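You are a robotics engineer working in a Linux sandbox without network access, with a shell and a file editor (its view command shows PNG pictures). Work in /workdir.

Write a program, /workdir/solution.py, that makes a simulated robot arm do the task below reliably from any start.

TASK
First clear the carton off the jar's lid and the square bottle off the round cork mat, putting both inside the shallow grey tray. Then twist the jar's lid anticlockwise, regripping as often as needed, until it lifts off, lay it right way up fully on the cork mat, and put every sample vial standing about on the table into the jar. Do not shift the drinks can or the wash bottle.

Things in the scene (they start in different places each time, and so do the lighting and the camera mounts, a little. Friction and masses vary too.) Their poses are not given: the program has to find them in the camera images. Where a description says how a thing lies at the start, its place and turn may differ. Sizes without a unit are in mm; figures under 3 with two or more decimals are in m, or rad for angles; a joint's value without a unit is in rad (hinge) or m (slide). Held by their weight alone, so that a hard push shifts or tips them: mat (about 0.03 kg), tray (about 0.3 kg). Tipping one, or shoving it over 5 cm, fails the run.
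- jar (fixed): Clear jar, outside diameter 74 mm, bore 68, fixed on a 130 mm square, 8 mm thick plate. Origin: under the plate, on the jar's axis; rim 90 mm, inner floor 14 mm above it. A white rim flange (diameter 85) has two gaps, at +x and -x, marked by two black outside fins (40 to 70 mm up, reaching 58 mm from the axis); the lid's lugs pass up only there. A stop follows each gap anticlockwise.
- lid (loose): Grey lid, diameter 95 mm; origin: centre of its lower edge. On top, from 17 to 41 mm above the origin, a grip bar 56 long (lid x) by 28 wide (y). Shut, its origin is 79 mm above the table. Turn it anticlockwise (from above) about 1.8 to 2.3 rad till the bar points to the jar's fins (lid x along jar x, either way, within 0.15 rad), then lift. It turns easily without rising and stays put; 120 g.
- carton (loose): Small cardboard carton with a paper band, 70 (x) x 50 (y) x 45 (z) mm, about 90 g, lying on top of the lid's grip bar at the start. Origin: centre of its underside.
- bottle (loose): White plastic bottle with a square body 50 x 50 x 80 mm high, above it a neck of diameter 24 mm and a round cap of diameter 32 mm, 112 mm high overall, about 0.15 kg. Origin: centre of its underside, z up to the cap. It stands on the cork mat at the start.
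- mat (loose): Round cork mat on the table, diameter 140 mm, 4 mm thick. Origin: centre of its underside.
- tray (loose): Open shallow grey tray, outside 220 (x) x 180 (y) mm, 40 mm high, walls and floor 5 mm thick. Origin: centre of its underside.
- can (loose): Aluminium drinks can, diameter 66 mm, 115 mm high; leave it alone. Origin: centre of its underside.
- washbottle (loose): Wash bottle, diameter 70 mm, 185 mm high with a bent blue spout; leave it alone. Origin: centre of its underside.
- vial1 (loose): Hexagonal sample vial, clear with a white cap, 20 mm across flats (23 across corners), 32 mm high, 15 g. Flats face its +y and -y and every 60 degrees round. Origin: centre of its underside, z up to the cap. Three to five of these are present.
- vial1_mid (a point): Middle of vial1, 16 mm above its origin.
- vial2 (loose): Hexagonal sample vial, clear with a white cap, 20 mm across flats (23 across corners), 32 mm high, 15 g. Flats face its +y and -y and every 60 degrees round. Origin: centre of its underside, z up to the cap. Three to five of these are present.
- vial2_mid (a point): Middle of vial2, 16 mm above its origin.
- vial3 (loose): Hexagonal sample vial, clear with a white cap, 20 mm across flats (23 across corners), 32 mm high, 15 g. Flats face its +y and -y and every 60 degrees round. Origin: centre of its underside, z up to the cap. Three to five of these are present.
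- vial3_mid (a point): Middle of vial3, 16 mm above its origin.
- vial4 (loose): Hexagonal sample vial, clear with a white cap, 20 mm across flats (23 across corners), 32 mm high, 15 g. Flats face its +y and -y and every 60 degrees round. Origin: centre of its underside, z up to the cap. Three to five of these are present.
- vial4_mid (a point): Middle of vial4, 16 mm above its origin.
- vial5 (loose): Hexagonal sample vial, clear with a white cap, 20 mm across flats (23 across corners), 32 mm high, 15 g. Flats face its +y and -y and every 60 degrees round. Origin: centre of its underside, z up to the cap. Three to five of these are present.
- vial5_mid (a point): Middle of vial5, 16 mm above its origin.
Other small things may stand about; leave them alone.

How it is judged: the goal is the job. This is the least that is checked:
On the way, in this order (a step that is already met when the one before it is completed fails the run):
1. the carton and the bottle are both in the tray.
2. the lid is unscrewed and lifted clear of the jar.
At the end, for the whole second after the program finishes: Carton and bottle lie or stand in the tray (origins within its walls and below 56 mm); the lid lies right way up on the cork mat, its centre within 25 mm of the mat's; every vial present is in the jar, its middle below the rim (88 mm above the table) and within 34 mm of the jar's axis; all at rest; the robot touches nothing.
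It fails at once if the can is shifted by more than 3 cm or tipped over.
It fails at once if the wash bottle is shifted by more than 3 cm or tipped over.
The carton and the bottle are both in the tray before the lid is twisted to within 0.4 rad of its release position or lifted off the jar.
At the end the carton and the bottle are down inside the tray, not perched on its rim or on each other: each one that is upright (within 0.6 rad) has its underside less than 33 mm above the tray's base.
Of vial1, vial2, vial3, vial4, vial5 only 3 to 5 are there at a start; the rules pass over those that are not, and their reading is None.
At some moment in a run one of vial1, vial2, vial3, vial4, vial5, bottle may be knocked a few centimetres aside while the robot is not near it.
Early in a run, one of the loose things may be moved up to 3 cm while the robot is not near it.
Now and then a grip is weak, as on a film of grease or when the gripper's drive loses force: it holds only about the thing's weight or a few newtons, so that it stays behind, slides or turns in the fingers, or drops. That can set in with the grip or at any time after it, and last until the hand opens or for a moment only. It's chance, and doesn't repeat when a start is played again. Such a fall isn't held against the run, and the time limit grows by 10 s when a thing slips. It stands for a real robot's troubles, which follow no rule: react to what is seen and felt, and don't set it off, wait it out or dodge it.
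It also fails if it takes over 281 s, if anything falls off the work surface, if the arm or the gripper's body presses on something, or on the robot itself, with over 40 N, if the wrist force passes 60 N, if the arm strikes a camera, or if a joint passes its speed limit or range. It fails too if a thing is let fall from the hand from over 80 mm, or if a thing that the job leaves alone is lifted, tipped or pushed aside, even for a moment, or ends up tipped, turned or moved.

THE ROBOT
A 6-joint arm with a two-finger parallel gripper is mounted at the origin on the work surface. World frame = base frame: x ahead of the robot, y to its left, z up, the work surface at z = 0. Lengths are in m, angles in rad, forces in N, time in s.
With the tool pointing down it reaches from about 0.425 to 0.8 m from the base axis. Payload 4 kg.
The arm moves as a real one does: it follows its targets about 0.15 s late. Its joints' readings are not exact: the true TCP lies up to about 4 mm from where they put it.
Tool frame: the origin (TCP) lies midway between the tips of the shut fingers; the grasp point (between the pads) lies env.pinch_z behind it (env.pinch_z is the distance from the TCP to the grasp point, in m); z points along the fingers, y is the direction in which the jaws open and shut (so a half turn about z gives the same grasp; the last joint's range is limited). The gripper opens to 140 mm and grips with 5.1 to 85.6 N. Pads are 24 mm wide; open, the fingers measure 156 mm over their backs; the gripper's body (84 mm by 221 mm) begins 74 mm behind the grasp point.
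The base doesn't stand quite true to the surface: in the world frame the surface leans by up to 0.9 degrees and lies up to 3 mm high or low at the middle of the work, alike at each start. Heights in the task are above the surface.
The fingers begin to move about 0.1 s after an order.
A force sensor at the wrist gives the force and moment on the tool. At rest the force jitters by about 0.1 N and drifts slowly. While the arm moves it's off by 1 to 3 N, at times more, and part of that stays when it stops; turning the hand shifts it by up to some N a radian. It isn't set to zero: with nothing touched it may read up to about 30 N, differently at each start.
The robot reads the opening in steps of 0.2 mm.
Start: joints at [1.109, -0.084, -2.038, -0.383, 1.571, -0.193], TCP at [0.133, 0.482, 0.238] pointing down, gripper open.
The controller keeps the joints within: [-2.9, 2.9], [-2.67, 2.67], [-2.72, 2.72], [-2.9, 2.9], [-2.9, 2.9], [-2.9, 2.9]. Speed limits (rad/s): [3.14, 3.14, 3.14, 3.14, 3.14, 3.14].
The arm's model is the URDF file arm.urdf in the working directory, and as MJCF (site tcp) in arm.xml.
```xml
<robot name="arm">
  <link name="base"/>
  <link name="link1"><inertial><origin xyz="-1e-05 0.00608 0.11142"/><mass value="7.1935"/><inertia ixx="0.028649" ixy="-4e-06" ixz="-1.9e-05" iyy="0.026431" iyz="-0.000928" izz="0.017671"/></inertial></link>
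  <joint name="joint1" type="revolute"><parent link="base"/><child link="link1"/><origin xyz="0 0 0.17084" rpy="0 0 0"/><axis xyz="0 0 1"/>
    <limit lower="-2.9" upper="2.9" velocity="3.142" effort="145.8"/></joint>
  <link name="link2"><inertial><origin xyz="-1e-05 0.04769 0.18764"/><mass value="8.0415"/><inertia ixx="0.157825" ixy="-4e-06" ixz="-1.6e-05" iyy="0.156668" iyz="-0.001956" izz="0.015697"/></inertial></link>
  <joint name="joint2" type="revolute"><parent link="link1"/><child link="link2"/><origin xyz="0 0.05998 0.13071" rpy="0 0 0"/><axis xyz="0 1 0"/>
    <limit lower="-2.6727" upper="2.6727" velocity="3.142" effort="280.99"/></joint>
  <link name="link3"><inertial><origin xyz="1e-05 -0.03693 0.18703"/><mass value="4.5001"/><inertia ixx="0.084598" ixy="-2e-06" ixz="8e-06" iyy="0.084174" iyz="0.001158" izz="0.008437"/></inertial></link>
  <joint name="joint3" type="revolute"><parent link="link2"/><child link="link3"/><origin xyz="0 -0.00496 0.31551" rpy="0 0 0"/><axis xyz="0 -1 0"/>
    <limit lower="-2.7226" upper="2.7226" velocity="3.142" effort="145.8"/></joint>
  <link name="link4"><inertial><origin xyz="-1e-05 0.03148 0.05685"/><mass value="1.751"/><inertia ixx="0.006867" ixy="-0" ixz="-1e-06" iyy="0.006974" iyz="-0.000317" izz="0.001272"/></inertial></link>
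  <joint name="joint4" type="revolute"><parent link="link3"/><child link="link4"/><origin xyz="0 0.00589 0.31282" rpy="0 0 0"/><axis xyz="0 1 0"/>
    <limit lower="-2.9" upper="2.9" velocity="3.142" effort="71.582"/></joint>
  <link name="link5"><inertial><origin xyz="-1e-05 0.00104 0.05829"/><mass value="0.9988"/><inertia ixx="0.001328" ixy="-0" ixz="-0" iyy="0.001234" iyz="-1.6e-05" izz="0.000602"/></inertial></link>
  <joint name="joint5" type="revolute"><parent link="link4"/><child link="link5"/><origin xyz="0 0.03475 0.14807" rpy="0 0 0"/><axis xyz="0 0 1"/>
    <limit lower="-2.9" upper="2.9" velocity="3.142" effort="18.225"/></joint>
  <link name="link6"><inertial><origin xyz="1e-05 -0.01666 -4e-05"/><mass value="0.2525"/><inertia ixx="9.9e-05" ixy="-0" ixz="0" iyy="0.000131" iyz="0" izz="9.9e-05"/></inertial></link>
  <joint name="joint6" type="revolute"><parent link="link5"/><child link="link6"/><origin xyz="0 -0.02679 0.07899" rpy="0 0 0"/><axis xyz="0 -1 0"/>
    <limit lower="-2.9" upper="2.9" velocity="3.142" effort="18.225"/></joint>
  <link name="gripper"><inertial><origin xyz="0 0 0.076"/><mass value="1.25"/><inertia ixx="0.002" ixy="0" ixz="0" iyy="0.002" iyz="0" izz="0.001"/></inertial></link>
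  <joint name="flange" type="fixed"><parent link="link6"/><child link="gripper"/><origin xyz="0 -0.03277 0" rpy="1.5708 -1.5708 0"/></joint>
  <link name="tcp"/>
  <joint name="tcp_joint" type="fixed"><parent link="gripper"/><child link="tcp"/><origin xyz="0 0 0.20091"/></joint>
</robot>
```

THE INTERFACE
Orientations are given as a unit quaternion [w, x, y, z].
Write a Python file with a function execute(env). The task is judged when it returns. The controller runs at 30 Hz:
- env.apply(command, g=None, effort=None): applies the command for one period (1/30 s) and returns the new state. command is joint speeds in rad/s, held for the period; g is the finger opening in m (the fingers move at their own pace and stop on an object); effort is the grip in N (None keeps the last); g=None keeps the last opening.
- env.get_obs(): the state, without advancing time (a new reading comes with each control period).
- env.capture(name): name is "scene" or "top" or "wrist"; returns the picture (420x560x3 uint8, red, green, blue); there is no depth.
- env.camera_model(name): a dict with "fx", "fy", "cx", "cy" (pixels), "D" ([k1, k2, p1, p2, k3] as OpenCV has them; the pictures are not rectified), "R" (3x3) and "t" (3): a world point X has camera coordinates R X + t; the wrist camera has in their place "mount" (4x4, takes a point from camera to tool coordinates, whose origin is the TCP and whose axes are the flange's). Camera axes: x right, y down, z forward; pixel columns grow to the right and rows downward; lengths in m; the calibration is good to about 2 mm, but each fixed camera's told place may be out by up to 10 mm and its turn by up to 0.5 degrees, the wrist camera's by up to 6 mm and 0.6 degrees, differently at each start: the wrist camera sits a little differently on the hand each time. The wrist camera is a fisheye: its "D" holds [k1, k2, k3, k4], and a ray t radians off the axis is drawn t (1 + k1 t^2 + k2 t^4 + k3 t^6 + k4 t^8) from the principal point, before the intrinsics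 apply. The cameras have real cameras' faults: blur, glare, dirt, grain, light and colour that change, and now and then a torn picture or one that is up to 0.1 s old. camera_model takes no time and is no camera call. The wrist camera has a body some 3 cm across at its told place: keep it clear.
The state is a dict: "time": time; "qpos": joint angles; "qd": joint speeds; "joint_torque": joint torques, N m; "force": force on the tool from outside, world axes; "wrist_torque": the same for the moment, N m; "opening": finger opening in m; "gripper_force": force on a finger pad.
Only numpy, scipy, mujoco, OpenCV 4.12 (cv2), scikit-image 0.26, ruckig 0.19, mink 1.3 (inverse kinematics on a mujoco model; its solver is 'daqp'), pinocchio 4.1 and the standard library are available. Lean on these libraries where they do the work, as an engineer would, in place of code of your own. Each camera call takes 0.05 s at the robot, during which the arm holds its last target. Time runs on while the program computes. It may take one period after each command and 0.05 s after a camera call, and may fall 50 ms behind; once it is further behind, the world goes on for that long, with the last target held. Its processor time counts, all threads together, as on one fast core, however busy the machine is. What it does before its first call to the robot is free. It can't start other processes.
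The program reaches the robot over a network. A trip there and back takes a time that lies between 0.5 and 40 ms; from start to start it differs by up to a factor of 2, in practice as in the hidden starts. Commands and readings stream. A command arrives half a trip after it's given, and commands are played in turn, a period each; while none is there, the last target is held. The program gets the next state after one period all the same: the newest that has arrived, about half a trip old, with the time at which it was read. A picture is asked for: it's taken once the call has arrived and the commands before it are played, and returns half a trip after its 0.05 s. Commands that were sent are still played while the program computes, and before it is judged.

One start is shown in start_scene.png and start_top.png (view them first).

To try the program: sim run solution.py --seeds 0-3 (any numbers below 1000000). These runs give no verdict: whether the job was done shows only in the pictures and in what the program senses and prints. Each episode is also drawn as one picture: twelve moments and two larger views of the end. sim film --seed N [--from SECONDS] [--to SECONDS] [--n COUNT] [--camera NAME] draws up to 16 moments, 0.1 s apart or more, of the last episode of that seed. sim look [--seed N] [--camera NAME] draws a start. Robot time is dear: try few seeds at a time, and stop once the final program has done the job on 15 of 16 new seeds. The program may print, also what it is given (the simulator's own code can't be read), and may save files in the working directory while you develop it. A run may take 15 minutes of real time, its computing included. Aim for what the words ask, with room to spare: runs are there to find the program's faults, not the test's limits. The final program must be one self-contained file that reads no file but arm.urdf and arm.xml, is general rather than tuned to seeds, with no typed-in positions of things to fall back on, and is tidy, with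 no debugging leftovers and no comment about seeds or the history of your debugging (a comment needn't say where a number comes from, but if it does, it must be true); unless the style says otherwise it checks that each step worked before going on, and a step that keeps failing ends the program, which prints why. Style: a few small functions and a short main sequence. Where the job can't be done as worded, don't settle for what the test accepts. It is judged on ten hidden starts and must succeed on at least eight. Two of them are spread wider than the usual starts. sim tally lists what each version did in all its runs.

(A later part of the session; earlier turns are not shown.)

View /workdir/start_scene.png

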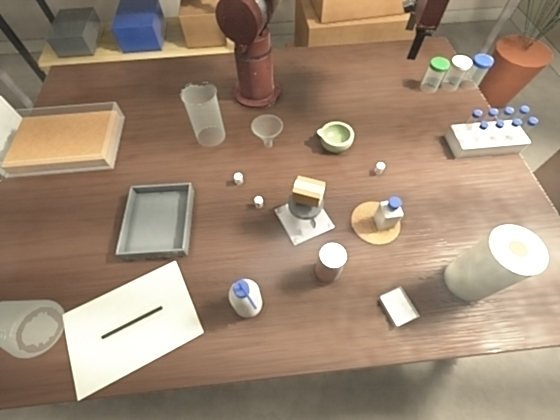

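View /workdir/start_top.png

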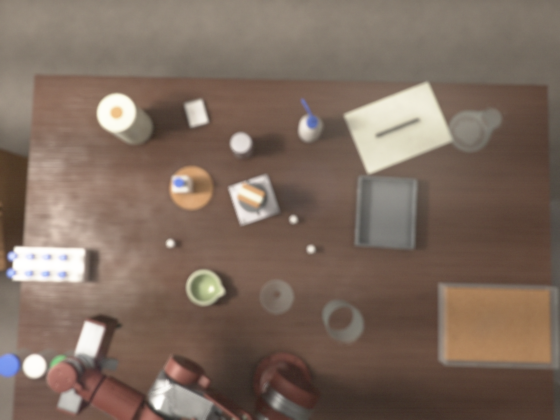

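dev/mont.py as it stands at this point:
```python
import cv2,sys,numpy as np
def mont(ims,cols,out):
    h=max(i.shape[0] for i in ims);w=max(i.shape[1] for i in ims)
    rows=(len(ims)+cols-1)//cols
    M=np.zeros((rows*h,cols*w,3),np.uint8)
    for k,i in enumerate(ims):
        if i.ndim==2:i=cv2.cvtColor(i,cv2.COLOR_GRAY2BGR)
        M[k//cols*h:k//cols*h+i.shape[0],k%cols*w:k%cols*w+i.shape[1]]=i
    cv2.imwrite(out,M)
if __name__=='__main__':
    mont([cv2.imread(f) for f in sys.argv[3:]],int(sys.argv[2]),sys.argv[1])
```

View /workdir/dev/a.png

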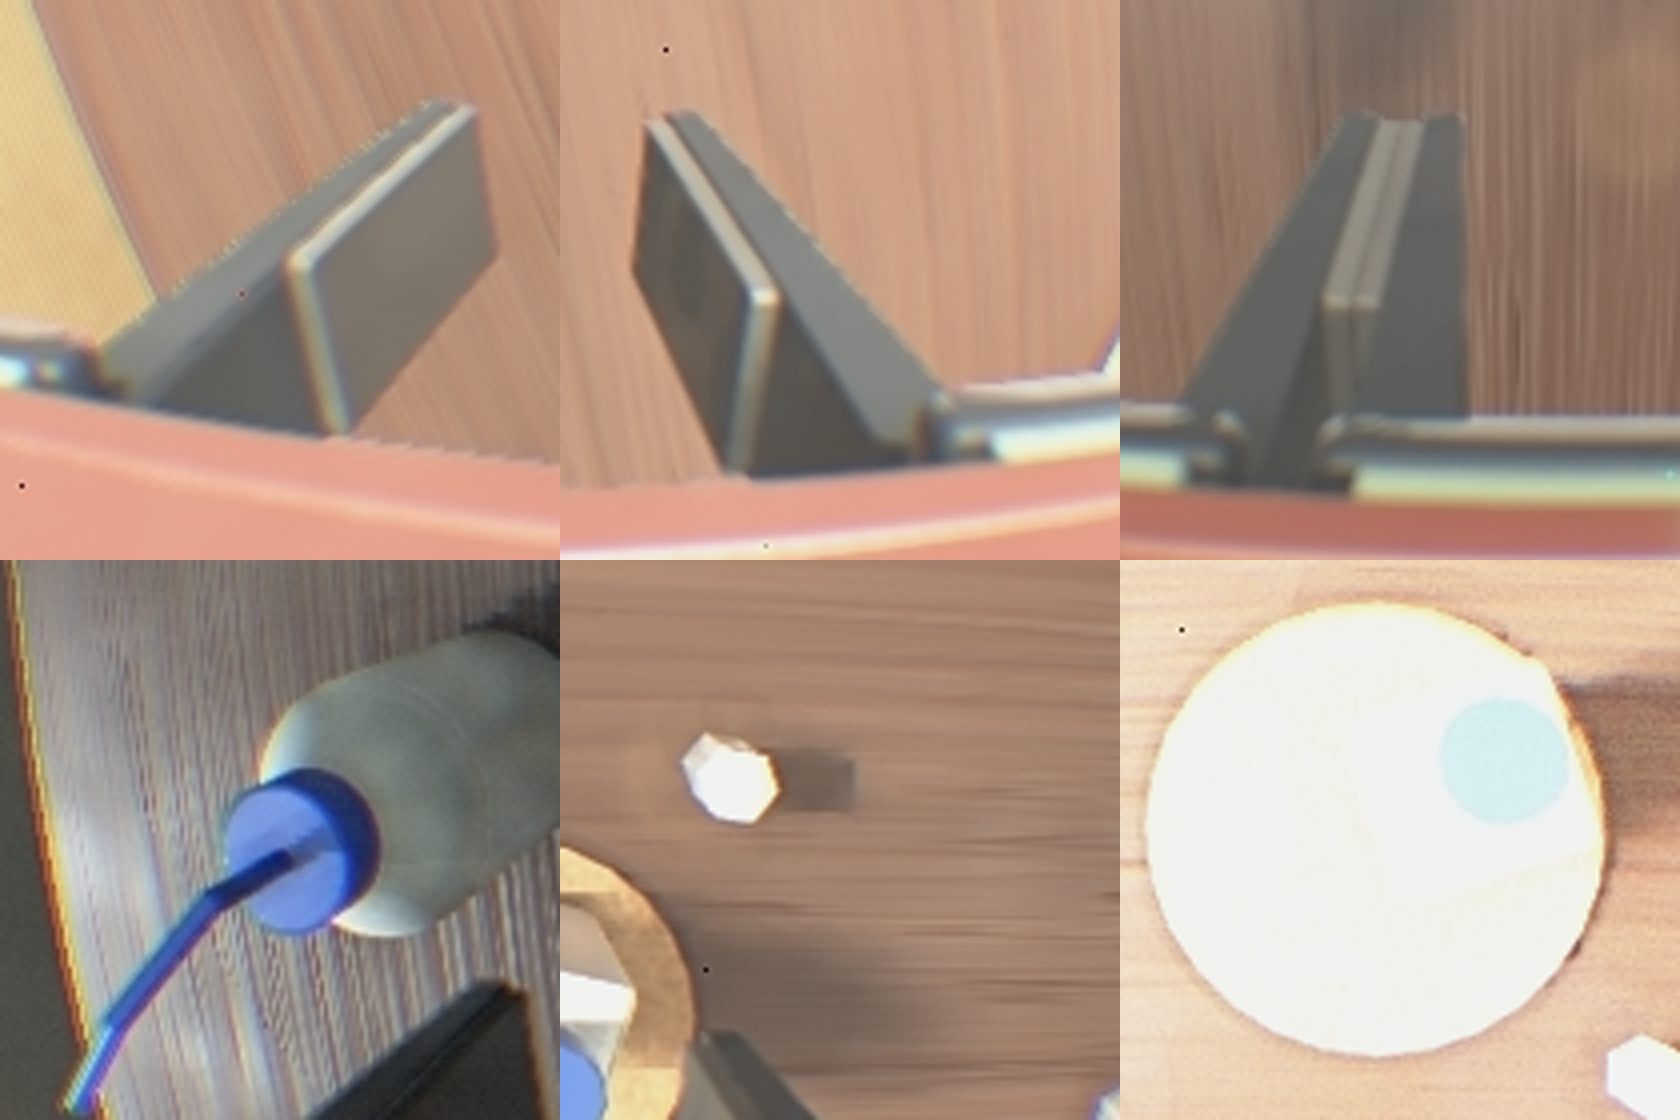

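```bash
cd /workdir; cat > dev/vis.py <<'E'
from collections import namedtuple

import cv2
import mink
import mujoco
import numpy as np
import ruckig
from scipy import fft, ndimage
from scipy.optimize import least_squares
from scipy.spatial.transform import Rotation
from skimage.feature import peak_local_max

cv2.setNumThreads(1)
PI = np.pi

# ---------------------------------------------------------------- shapes

# A shape is what a thing shows from above: level outlines and patches of colour, each at its height.
# It looks the same after a turn of `period` (0: round).
Shape = namedtuple("Shape", "name period parts")
Part = namedtuple("Part", "cue z corners weight")
Thing = namedtuple("Thing", "shape xy z yaw score")


def heading(angle):
    return np.array([np.cos(angle), np.sin(angle)])


def turned(points, angle):
    c, s = heading(angle)
    return np.asarray(points) @ [[c, s], [-s, c]]


def ring(radius, sides=32):
    return radius * heading(np.arange(sides) * 2 * PI / sides).T


def box(length, width, x=0.0):
    return np.array([[1, 1], [-1, 1], [-1, -1], [1, -1]]) * [length / 2, width / 2] + [x, 0]


def shape(name, period, *parts):
    return Shape(name, period, [Part(*part) for part in parts])


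def carton(length, width, height):
    face = box(length, width)
    return shape("carton", PI, ("edge", height, face, .6), ("orange", height, face, .5))


JAR = shape("jar", PI / 2, ("edge", .008, box(.13, .13), .8), ("edge", .096, ring(.0475), .2))
MAT = shape("mat", 0, ("edge", .003, ring(.07), .7), ("orange", .004, ring(.07), .3))
TRAY = shape("tray", PI, ("edge", .04, box(.22, .18), .6), ("edge", .04, box(.21, .17), .4))
CAN = shape("can", 0, ("edge", .113, ring(.031), .7), ("pale", .113, ring(.03), .3))
WASH = shape("wash bottle", 0, ("edge", .165, ring(.017), .4), ("blue", .165, ring(.017), .6))
LID = shape("lid", PI, ("edge", .041, box(.056, .028), .5), ("edge", .017, ring(.0475), .5))
CARTON = carton(.07, .05, .045)
CARTON_TIPPED = [carton(.07, .045, .05), carton(.05, .045, .07)]
BOTTLE = shape("bottle", PI / 2, ("edge", .112, ring(.016), .3), ("blue", .112, ring(.016), .4),
               ("edge", .08, box(.05, .05), .3))
BOTTLE_TIPPED = shape("bottle", 2 * PI, ("edge", .05, box(.08, .05), .5), ("pale", .05, box(.08, .05), .2),
                      ("blue", .035, box(.016, .028, .063), .3))
VIAL = shape("vial", PI / 3, ("edge", .032, ring(.0115, 6), .5), ("spot", .032, ring(.0115, 6), .5))
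VIAL_TIPPED = shape("vial", PI, ("edge", .012, box(.032, .022), .5), ("spot", .015, box(.032, .02), .5))


def outline(part, step=.003):
    """Points along a part's border, and the border's direction at each."""
    points, tangents = [], []
    for a, b in zip(part.corners, np.roll(part.corners, -1, 0)):
        length = np.linalg.norm(b - a)
        count = max(1, round(length / step))
        points += [a + (b - a) * (i + .5) / count for i in range(count)]
        tangents += [(b - a) / length] * count
    return np.array(points), np.array(tangents)


def placed(points, pose):
    """Points (n x 3) of a shape, once it lies at pose (x, y, z, yaw)."""
    return np.c_[turned(points[:, :2], pose[3]), points[:, 2]] + pose[:3]


def pose_of(thing):
    return np.r_[thing.xy, thing.z, thing.yaw]


def rigid(six):
    matrix = np.eye(4)
    matrix[:3, :3], matrix[:3, 3] = Rotation.from_rotvec(six[3:]).as_matrix(), six[:3]
    return matrix


# ---------------------------------------------------------------- cameras

class Camera:
    """Rectifies a camera's pictures, and holds its told pose and the correction found for it."""

    def __init__(self, model):
        lens = np.array([[model["fx"], 0, model["cx"]], [0, model["fy"], model["cy"]], [0, 0, 1]])
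        self.on_hand, self.error, self.K = "mount" in model, np.zeros(6), lens.copy()
        if self.on_hand:
            self.told = np.array(model["mount"])
            self.K[:2, 2] += 80, 60
            self.maps = cv2.fisheye.initUndistortRectifyMap(lens, np.array(model["D"]), np.eye(3), self.K,
                                                            (720, 540), cv2.CV_32FC1)
        else:
            self.told = np.linalg.inv(np.r_[np.c_[model["R"], model["t"]], [[0, 0, 0, 1]]])
            self.maps = cv2.initUndistortRectifyMap(lens, np.array(model["D"]), None, self.K, (560, 420),
                                                    cv2.CV_32FC1)

    def rectify(self, image):
        return cv2.remap(image, *self.maps, cv2.INTER_LINEAR, borderMode=cv2.BORDER_REPLICATE)

    def frame(self):
        return cv2.remap(np.ones((420, 560), np.uint8), *self.maps, cv2.INTER_NEAREST)


def project(matrix, points):
    image = points @ matrix[:, :3].T + matrix[:, 3]
    return image[:, :2] / np.maximum(image[:, 2:], 1e-3)


class View:
    """One picture, with where it was taken from and which of its pixels the robot doesn't hide."""

    def __init__(self, camera, image, hand, opening, joints, table):
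        self.camera, self.hand, self.table = camera, hand, table
        rgb = camera.rectify(cv2.GaussianBlur(image.astype(np.float32), (0, 0), .7))
        self.colour = rgb / (np.median(rgb[::4, ::4]) + 20)
        self.clear = camera.frame()
        for solid in self.robot_solids(opening, joints):
            hull = cv2.convexHull(project(self.matrix(), solid).clip(-5e3, 5e3).astype(np.int32))
            cv2.fillConvexPoly(self.clear, hull, 0)
        self.clear = cv2.erode(self.clear, np.ones((7, 7)), borderValue=0).astype(np.float32)
        red, green, blue = cv2.split(self.colour)
        tint, yellow = (blue - red) / (blue + red + .1), green - blue
        usual = self.clear[::4, ::4] > 0
        size = 41 if camera.on_hand else 15
        spot = cv2.morphologyEx(blue, cv2.MORPH_TOPHAT, np.ones((size, size))) / (blue + .1)
        self.cues = {"blue": (tint - .02) / .12, "spot": (spot - .1) / .3,
                     "pale": (tint - np.median(tint[::4, ::4][usual])) / .12,
                     "orange": (yellow - np.median(yellow[::4, ::4][usual]) - .05) / .2}

    def robot_solids(self, opening, joints):
        def block(x, y, z):
            corners = np.array(np.meshgrid(x, y, z, [1])).reshape(4, -1)
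            return (np.linalg.inv(rigid(self.table)) @ self.hand @ corners)[:3].T

        solids = [block([-.014, .016], side * np.array([opening / 2 - .003, opening / 2 + .015]), [-.08, .003])
                  for side in (-1, 1)]
        if self.camera.on_hand:
            return solids + [block([-.04, .046], [y, y + .06], [-.12, -.08]) for y in np.arange(-.12, .1, .06)]
        cube = np.array(np.meshgrid(*[[-.055, .055]] * 3)).reshape(3, -1).T
        links = [np.r_[a + cube, b + cube] for a, b in zip(joints, joints[1:])]
        return solids + links + [block([-.045, .045], [-.115, .115], [-.21, -.08])]

    def matrix(self):
        """The 3 x 4 projection from the table's frame to pixels."""
        pose = self.camera.told @ rigid(self.camera.error)
        if self.camera.on_hand:
            pose = np.linalg.inv(rigid(self.table)) @ self.hand @ pose
        return self.camera.K @ np.linalg.inv(pose)[:3]

    def plan(self, cue, z, corner, step, size):
        """A cue mapped onto the level plane at height z, and where that plane is seen.
        Edges are complex numbers: strength up to 1, at twice the angle of their direction."""
        grid = self.matrix() @ [[step, 0, corner[0]], [0, step, corner[1]], [0, 0, z], [0, 0, 1]]

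        def warp(image, border):
            return cv2.warpPerspective(image, grid, size, flags=cv2.INTER_LINEAR | cv2.WARP_INVERSE_MAP,
                                       borderMode=border)

        seen = warp(self.clear, cv2.BORDER_CONSTANT)
        if not seen.any():
            return seen, seen
        if cue != "edge":
            return warp(self.cues[cue], cv2.BORDER_REPLICATE).clip(0, 1) * seen, seen
        flat = cv2.GaussianBlur(warp(self.colour, cv2.BORDER_REPLICATE), (0, 0), .8)
        slope = cv2.Sobel(flat, -1, 0, 1, scale=1 / 8) - 1j * cv2.Sobel(flat, -1, 1, 0, scale=1 / 8)
        square = slope * slope
        strength = np.abs(square) @ np.ones(3, np.float32)
        noise = 6 * np.median(strength[seen > 0][::5]) + 2e-4
        return (square[..., 0] + square[..., 1] + square[..., 2]) / (strength + noise) * seen, seen

    def edges_near(self, points, ahead, reach):
        """For points on an outline (and points a little further along it): which of them have an edge
        within reach pixels, where it is, and its normal."""
        matrix = self.matrix()
        at = project(matrix, points)
        normal = turned(project(matrix, ahead) - at, PI / 2)
        normal /= np.linalg.norm(normal, axis=1, keepdims=True) + 1e-9
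        across = np.arange(-reach - 1, reach + 1.1, .25)
        lines = (at[:, None] + across[:, None] * normal[:, None]).astype(np.float32)
        profile = cv2.remap(self.colour, lines, None, cv2.INTER_CUBIC)
        slope = np.linalg.norm(profile[:, 4:] - profile[:, :-4], axis=2)
        best = np.argmax(slope * np.exp(-.5 * (across[2:-2] / reach) ** 2), axis=1)
        good = (cv2.remap(self.clear, lines, None, cv2.INTER_NEAREST).min(1) > 0) & (slope.max(1) > .025)
        good &= np.abs(across[2:-2][best]) < reach
        return good, (at + across[2:-2][best, None] * normal)[good], normal[good]


# ---------------------------------------------------------------- finding things

def stencil(part, yaw, step, size):
    """The spectrum of a part's template, centred on the first cell of a plan."""
    if part.cue == "edge":
        points, tangents = outline(part, step)
        values = (turned(tangents, yaw) @ [1, 1j]) ** 2
    else:
        reach = np.abs(part.corners).max()
        points = np.mgrid[-reach:reach:step / 2, -reach:reach:step / 2].reshape(2, -1).T
        sides = np.roll(part.corners, -1, 0) - part.corners
        inward = turned(sides, PI / 2)
        points = points[(points @ inward.T > (inward * part.corners).sum(1)).all(1)]
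        values = np.ones(len(points))
    cells = np.rint(turned(points, yaw) / step).astype(int)
    image = np.zeros(size[::-1], np.complex64)
    np.add.at(image, (cells[:, 1], cells[:, 0]), values * part.weight / len(points))
    return fft.fft2(image).conj()


def search(views, form, z, centre, half, step=.002, yaws=None, slack=0.0, count=1):
    """The best matches of a shape that rests at height z, within `half` of `centre`.
    With slack, the views may disagree by that much about its place."""
    reach = max(np.linalg.norm(part.corners, axis=1).max() for part in form.parts)
    if yaws is None:
        yaws = np.linspace(0, form.period, int(form.period * reach / (1.5 * step)) + 1, endpoint=False)
    margin = int(reach / step) + 2
    inner = (2 * np.broadcast_to(half, 2) / step).astype(int) + 1
    size = tuple(fft.next_fast_len(int(n) + 2 * margin) for n in inner)
    corner = np.asarray(centre) - half - margin * step
    groups = [[view] for view in views] if slack else [views]
    spectra = []
    for group in groups:
        plans = [[view.plan(part.cue, z + part.z, corner, step, size) for view in group] for part in form.parts]
        spectra.append([fft.fft2(sum(p[0] for p in layer) / np.maximum(sum(p[1] for p in layer), 1))
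                        for layer in plans])
    scores = np.zeros((len(yaws), inner[1], inner[0]), np.float32)
    for score, yaw in zip(scores, yaws):
        stencils = [stencil(part, yaw, step, size) for part in form.parts]
        for layers in spectra:
            match = fft.ifft2(sum(a * b for a, b in zip(layers, stencils))).real
            match = match[margin:margin + inner[1], margin:margin + inner[0]]
            score += ndimage.maximum_filter(match, 2 * int(slack / step) + 1) / len(groups)
    best = ndimage.gaussian_filter(scores.max(0), slack / step / 2)
    peaks = peak_local_max(best, int(.012 / step), num_peaks=count, exclude_border=False)
    return [Thing(form, corner + (np.array([col, row]) + margin) * step, z, yaws[scores[:, row, col].argmax()],
                  float(best[row, col])) for row, col in peaks]


def trace(view, thing, reach):
    """Where a view shows a thing's outline: (view, points of the shape, their pixels, normals)."""
    points, ahead = [], []
    for part in thing.shape.parts:
        if part.cue == "edge":
            flat, tangents = outline(part, .004)
            points += [np.c_[flat, np.full(len(flat), part.z)]]
            ahead += [points[-1] + np.c_[tangents, np.zeros(len(flat))] * .001]
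    points, ahead, pose = np.vstack(points), np.vstack(ahead), pose_of(thing)
    good, pixels, normals = view.edges_near(placed(points, pose), placed(ahead, pose), reach)
    return view, points[good], pixels, normals


def misfit(track, pose, matrix):
    _, points, pixels, normals = track
    return ((project(matrix, placed(points, pose)) - pixels) * normals).sum(1)


def refine(views, thing):
    """A thing's pose fitted to the edges in the views."""
    start, matrices = pose_of(thing), [view.matrix() for view in views]
    for reach in (3, 2):
        tracks = [trace(view, thing, reach) for view in views]

        def errors(pose):
            return np.concatenate([misfit(track, pose, matrix) for track, matrix in zip(tracks, matrices)]
                                  + [(pose - start) / [.01, .01, .003, .3]])

        pose = least_squares(errors, pose_of(thing), loss="soft_l1", f_scale=.5, x_scale="jac", max_nfev=12).x
        thing = thing._replace(xy=pose[:2], z=pose[2], yaw=pose[3])
    return thing


def calibrate(views, marks):
    """Adjusts the cameras' poses and the table's lie until all views agree about the landmarks."""
    cameras, table = list({view.camera: 0 for view in views}), views[0].table
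    tracks = []
    for index, mark in enumerate(marks):
        for view in views:
            yaws = mark.yaw + np.linspace(-.08, .08, 5) if mark.shape.period else [0]
            found = search([view], mark.shape, mark.z, mark.xy, .036, .003, yaws)
            if found and found[0].score > .4:
                tracks.append((index, trace(view, refine([view], found[0]), 2)))
    spread = np.concatenate([[.004] * 3 + [.007] * 3 if camera.on_hand else [.008] * 3 + [.012] * 3
                             for camera in cameras] + [[.004, .012, .012]] + [[.05, .05, .5]] * len(marks))

    def apply(values):
        values = values * spread
        for i, camera in enumerate(cameras):
            camera.error = values[6 * i:6 * i + 6]
        table[2:5] = values[6 * len(cameras):][:3]
        shifts = values[6 * len(cameras) + 3:].reshape(-1, 3)
        return [mark._replace(xy=mark.xy + s[:2], yaw=mark.yaw + s[2]) for mark, s in zip(marks, shifts)]

    def errors(values):
        poses, matrices = [pose_of(mark) for mark in apply(values)], {view: view.matrix() for view in views}
        pixels = np.concatenate([misfit(track, poses[i], matrices[track[0]]) for i, track in tracks])
        return np.r_[pixels / (1 + pixels ** 2) ** .25, 3 * values]

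    values = least_squares(errors, np.zeros(len(spread)), max_nfev=15).x
    for reach in (3, 2):
        tracks = [(i, trace(view, mark, reach)) for i, mark in enumerate(apply(values)) for view in views]
        values = least_squares(errors, values, max_nfev=6).x
    return apply(values)
E
cat > dev/t1.py <<'E'
import sys,pickle,time;from vis import *;from mont import mont
np.set_printoptions(precision=4,suppress=True,linewidth=150)
m=mujoco.MjModel.from_xml_path('arm.xml');dd=mujoco.MjData(m)
def draw(v,things):
    im=np.clip(v.colour[...,::-1]*110*(.6+.4*v.clear[...,None]),0,255).astype(np.uint8).copy()
    for t in things:
        for p in t.shape.parts:
            if p.cue=='edge':
                uv=project(v.matrix(),placed(np.c_[p.corners,np.full(len(p.corners),p.z)],pose_of(t)))
                cv2.polylines(im,[(uv.clip(-3e3,3e3)*16).astype(np.int32)],True,(0,255,0),1,cv2.LINE_AA,4)
    return im
def show(t):return f'{t.shape.name} {t.xy} z{t.z:.4f} yaw{t.yaw:.2f} s{t.score:.2f}'
if __name__=='__main__':
  for k,f in enumerate(sys.argv[1:]):
    d=pickle.load(open(f,'rb'));cams={n:Camera(c) for n,c in d['cams'].items()};table=np.zeros(6);V=[];t0=time.time()
    for s in d['shots'][:2]+d['shots'][7::2]:
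        dd.qpos=s['obs']['qpos'];mujoco.mj_kinematics(m,dd)
        V.append(View(cams[s['name']],s['img'],s['T'],s['obs']['opening'],dd.xpos[1:].copy(),table))
    print('views',time.time()-t0);C,H=np.array([.62,0]),np.array([.28,.55]);marks=[]
    for sh,z in((JAR,0),(MAT,0),(TRAY,0),(CARTON,.12)):
        r=search(V[:2],sh,z,C,H,.004,slack=.012,count=2);print(*map(show,r),time.time()-t0);marks.append(r[0])
    marks=calibrate(V,marks);print(time.time()-t0,table,*[c.error for c in cams.values()],sep='\n');print(*map(show,marks),sep='\n')
    T=list(marks)
    for sh,z,n in((BOTTLE,.004,1),(CAN,0,1),(WASH,0,1),(VIAL,0,5)):
        r=search(V,sh,z,C,H,.0025,count=n+1)
        for t in r: print(show(t),'->',show(refine(V,t)),round(time.time()-t0,1))
        T+=[refine(V,t) for t in r[:n]]
    mont([draw(v,T) for v in V[:9]],3,f'dev/{"abc"[k]}.png')
E
python dev/t1.py dev/data/s_{e0636,cf029,65790}.pkl
```

```text
views 0.22305035591125488
jar [ 0.656 -0.094] z0.0000 yaw1.26 s0.70 jar [0.652 0.202] z0.0000 yaw0.25 s0.45 0.3449056148529053
mat [0.652 0.202] z0.0000 yaw0.00 s0.74 mat [ 0.656 -0.094] z0.0000 yaw0.00 s0.40 0.3613712787628174
tray [ 0.524 -0.33 ] z0.0000 yaw0.13 s0.81 tray [ 0.796 -0.294] z0.0000 yaw0.38 s0.54 0.745919942855835
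carton [ 0.656 -0.094] z0.1200 yaw0.41 s0.57 carton [0.688 0.206] z0.1200 yaw2.73 s0.39 0.8355827331542969
2.7140166759490967
[ 0.      0.     -0.0008 -0.0023 -0.0086  0.    ]
[ 0.0041 -0.0007  0.009  -0.0028  0.0012  0.    ]
[-0.0009  0.0091  0.0009 -0.0018 -0.0026  0.0054]
[-0.0026 -0.0033 -0.0022 -0.0019  0.0053  0.0109]
jar [ 0.6611 -0.0986] z0.0000 yaw1.23 s0.70
mat [0.6565 0.1977] z0.0000 yaw-0.01 s0.74
tray [ 0.526  -0.3339] z0.0000 yaw0.11 s0.81
carton [ 0.6618 -0.0997] z0.1200 yaw0.39 s0.57
bottle [ 0.805 -0.145] z0.0040 yaw1.47 s0.54 -> bottle [ 0.8039 -0.1456] z0.0067 yaw1.47 s0.54 3.1
bottle [0.665  0.1775] z0.0040 yaw0.31 s0.44 -> bottle [0.666  0.1772] z0.0032 yaw0.31 s0.44 3.1
can [0.805 0.135] z0.0000 yaw0.00 s0.82 -> can [0.8048 0.1345] z0.0031 yaw-0.01 s0.82 3.3
can [ 0.8  -0.14] z0.0000 yaw0.00 s0.53 -> can [ 0.801  -0.1407] z-0.0034 yaw0.00 s0.53 3.3
wash bottle [ 0.7975 -0.14  ] z0.0000 yaw0.00 s0.54 -> wash bottle [ 0.798  -0.1397] z-0.0007 yaw0.00 s0.54 3.5
wash bottle [0.815 0.505] z0.0000 yaw0.00 s0.18 -> wash bottle [0.8141 0.508 ] z-0.0007 yaw0.06 s0.18 3.6
vial [0.4775 0.255 ] z0.0000 yaw0.26 s0.75 -> vial [0.4774 0.2559] z0.0000 yaw0.21 s0.75 3.7
vial [0.58  0.115] z0.0000 yaw0.26 s0.75 -> vial [0.5807 0.114 ] z0.0006 yaw0.13 s0.75 3.8
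vial [0.5225 0.3025] z0.0000 yaw0.52 s0.58 -> vial [0.5216 0.3028] z-0.0005 yaw0.50 s0.58 3.8
vial [0.34 0.27] z0.0000 yaw0.79 s0.44 -> vial [0.3394 0.2682] z-0.0005 yaw0.78 s0.44 3.8
vial [ 0.6   -0.125] z0.0000 yaw0.26 s0.41 -> vial [ 0.6008 -0.1246] z0.0039 yaw0.30 s0.41 3.9
vial [ 0.6125 -0.23  ] z0.0000 yaw0.26 s0.39 -> vial [ 0.6126 -0.2307] z0.0008 yaw0.17 s0.39 3.9
views 0.1358015537261963
jar [ 0.56  -0.014] z0.0000 yaw0.50 s0.75 jar [ 0.532 -0.39 ] z0.0000 yaw0.06 s0.47 0.2996246814727783
mat [0.632 0.35 ] z0.0000 yaw0.00 s0.77 mat [ 0.548 -0.018] z0.0000 yaw0.00 s0.38 0.31958627700805664
tray [ 0.536 -0.382] z0.0000 yaw0.04 s0.76 tray [ 0.836 -0.39 ] z0.0000 yaw0.38 s0.49 0.7683579921722412
carton [ 0.572 -0.014] z0.1200 yaw1.64 s0.54 carton [0.736 0.282] z0.1200 yaw1.91 s0.43 0.8722488880157471
2.8149092197418213
[ 0.      0.     -0.0019 -0.0091 -0.0103  0.    ]
[ 0.0071 -0.0001  0.0024  0.007   0.0077 -0.0052]
[-0.0071 -0.0038 -0.0051 -0.0013  0.0043 -0.    ]
[ 0.0043 -0.0035 -0.0032 -0.0036 -0.0018  0.0103]
jar [ 0.5609 -0.0258] z0.0000 yaw0.53 s0.75
mat [0.6378 0.3411] z0.0000 yaw-0.02 s0.77
tray [ 0.538  -0.3977] z0.0000 yaw0.04 s0.76
carton [ 0.5693 -0.0256] z0.1200 yaw1.63 s0.54
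bottle [0.62   0.3425] z0.0040 yaw1.47 s0.76 -> bottle [0.6212 0.344 ] z0.0026 yaw1.50 s0.76 3.2
bottle [ 0.78   -0.1025] z0.0040 yaw1.36 s0.55 -> bottle [ 0.7807 -0.103 ] z0.0046 yaw1.36 s0.55 3.2
can [0.7775 0.165 ] z0.0000 yaw0.00 s0.83 -> can [0.7766 0.1659] z0.0035 yaw-0.26 s0.83 3.4
can [ 0.785 -0.09 ] z0.0000 yaw0.00 s0.63 -> can [ 0.7843 -0.0908] z0.0021 yaw-0.04 s0.63 3.4
wash bottle [ 0.7825 -0.0975] z0.0000 yaw0.00 s0.69 -> wash bottle [ 0.7852 -0.0977] z-0.0031 yaw-0.00 s0.69 3.6
wash bottle [0.6075 0.3325] z0.0000 yaw0.00 s0.37 -> wash bottle [0.6078 0.3326] z-0.0016 yaw0.00 s0.37 3.6
vial [0.5375 0.16  ] z0.0000 yaw0.52 s0.87 -> vial [0.5375 0.1596] z-0.0004 yaw0.52 s0.87 3.8
vial [0.485 0.26 ] z0.0000 yaw0.00 s0.86 -> vial [0.4843 0.2596] z0.0002 yaw-0.05 s0.86 3.9
vial [ 0.44 -0.18] z0.0000 yaw0.26 s0.86 -> vial [ 0.4396 -0.1801] z0.0003 yaw0.16 s0.86 3.9
vial [0.3425 0.245 ] z0.0000 yaw0.52 s0.54 -> vial [0.3427 0.2451] z0.0002 yaw0.51 s0.54 4.0
vial [0.6025 0.29  ] z0.0000 yaw0.00 s0.49 -> vial [0.6023 0.2902] z-0.0009 yaw0.02 s0.49 4.0
vial [ 0.525  -0.0675] z0.0000 yaw0.79 s0.49 -> vial [ 0.5255 -0.0682] z-0.0004 yaw0.82 s0.49 4.1
views 0.14043188095092773
jar [ 0.68 -0.11] z0.0000 yaw0.88 s0.63 jar [ 0.48 -0.27] z0.0000 yaw0.19 s0.48 0.2963695526123047
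mat [0.46  0.182] z0.0000 yaw0.00 s0.78 mat [ 0.684 -0.114] z0.0000 yaw0.00 s0.34 0.31720685958862305
tray [ 0.452 -0.246] z0.0000 yaw0.21 s0.74 tray [ 0.804 -0.286] z0.0000 yaw0.42 s0.50 0.7825474739074707
carton [ 0.68  -0.106] z0.1200 yaw3.01 s0.61 carton [ 0.372 -0.458] z0.1200 yaw1.50 s0.38 0.8927736282348633
2.8129842281341553
[ 0.      0.     -0.0028 -0.0062 -0.0113  0.    ]
[ 0.0045  0.0021  0.0146 -0.0041  0.0004  0.0091]
[-0.0098  0.0034 -0.0039  0.0003 -0.0019  0.0052]
[-0.0007 -0.0032 -0.004  -0.0007 -0.0048  0.0011]
jar [ 0.6776 -0.1203] z0.0000 yaw0.90 s0.63
mat [0.4594 0.1763] z0.0000 yaw0.00 s0.78
tray [ 0.4464 -0.2533] z0.0000 yaw0.20 s0.74
carton [ 0.6801 -0.1193] z0.1200 yaw3.05 s0.61
bottle [0.4875 0.1725] z0.0040 yaw1.36 s0.72 -> bottle [0.4863 0.1731] z0.0024 yaw1.32 s0.72 3.1
bottle [ 0.805  -0.0575] z0.0040 yaw1.15 s0.62 -> bottle [ 0.805  -0.0588] z0.0063 yaw1.10 s0.62 3.2
can [0.7825 0.0675] z0.0000 yaw0.00 s0.95 -> can [0.7829 0.0671] z0.0028 yaw0.04 s0.95 3.4
can [ 0.805 -0.045] z0.0000 yaw0.00 s0.68 -> can [ 0.8052 -0.0465] z-0.0027 yaw-0.03 s0.68 3.4
wash bottle [ 0.8025 -0.055 ] z0.0000 yaw0.00 s0.65 -> wash bottle [ 0.8011 -0.0552] z-0.0021 yaw-0.00 s0.65 3.6
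wash bottle [0.8175 0.505 ] z0.0000 yaw0.00 s0.23 -> wash bottle [0.8176 0.5073] z-0.0026 yaw-0.00 s0.23 3.6
vial [0.5525 0.105 ] z0.0000 yaw0.26 s0.86 -> vial [0.5519 0.104 ] z-0.0004 yaw0.34 s0.86 3.8
vial [0.51 0.39] z0.0000 yaw0.26 s0.86 -> vial [0.5107 0.3928] z-0.0013 yaw0.29 s0.86 3.9
vial [ 0.425 -0.07 ] z0.0000 yaw0.26 s0.86 -> vial [ 0.4234 -0.0703] z-0.0004 yaw0.25 s0.86 3.9
vial [ 0.81  -0.035] z0.0000 yaw0.26 s0.59 -> vial [ 0.8085 -0.0379] z0.0013 yaw0.26 s0.59 3.9
vial [ 0.6175 -0.115 ] z0.0000 yaw0.79 s0.46 -> vial [ 0.6174 -0.1135] z0.0040 yaw0.80 s0.46 4.0
vial [ 0.69  -0.185] z0.0000 yaw0.79 s0.44 -> vial [ 0.6904 -0.1852] z0.0020 yaw0.79 s0.44 4.0
```

View /workdir/dev/a.png

View /workdir/dev/b.png

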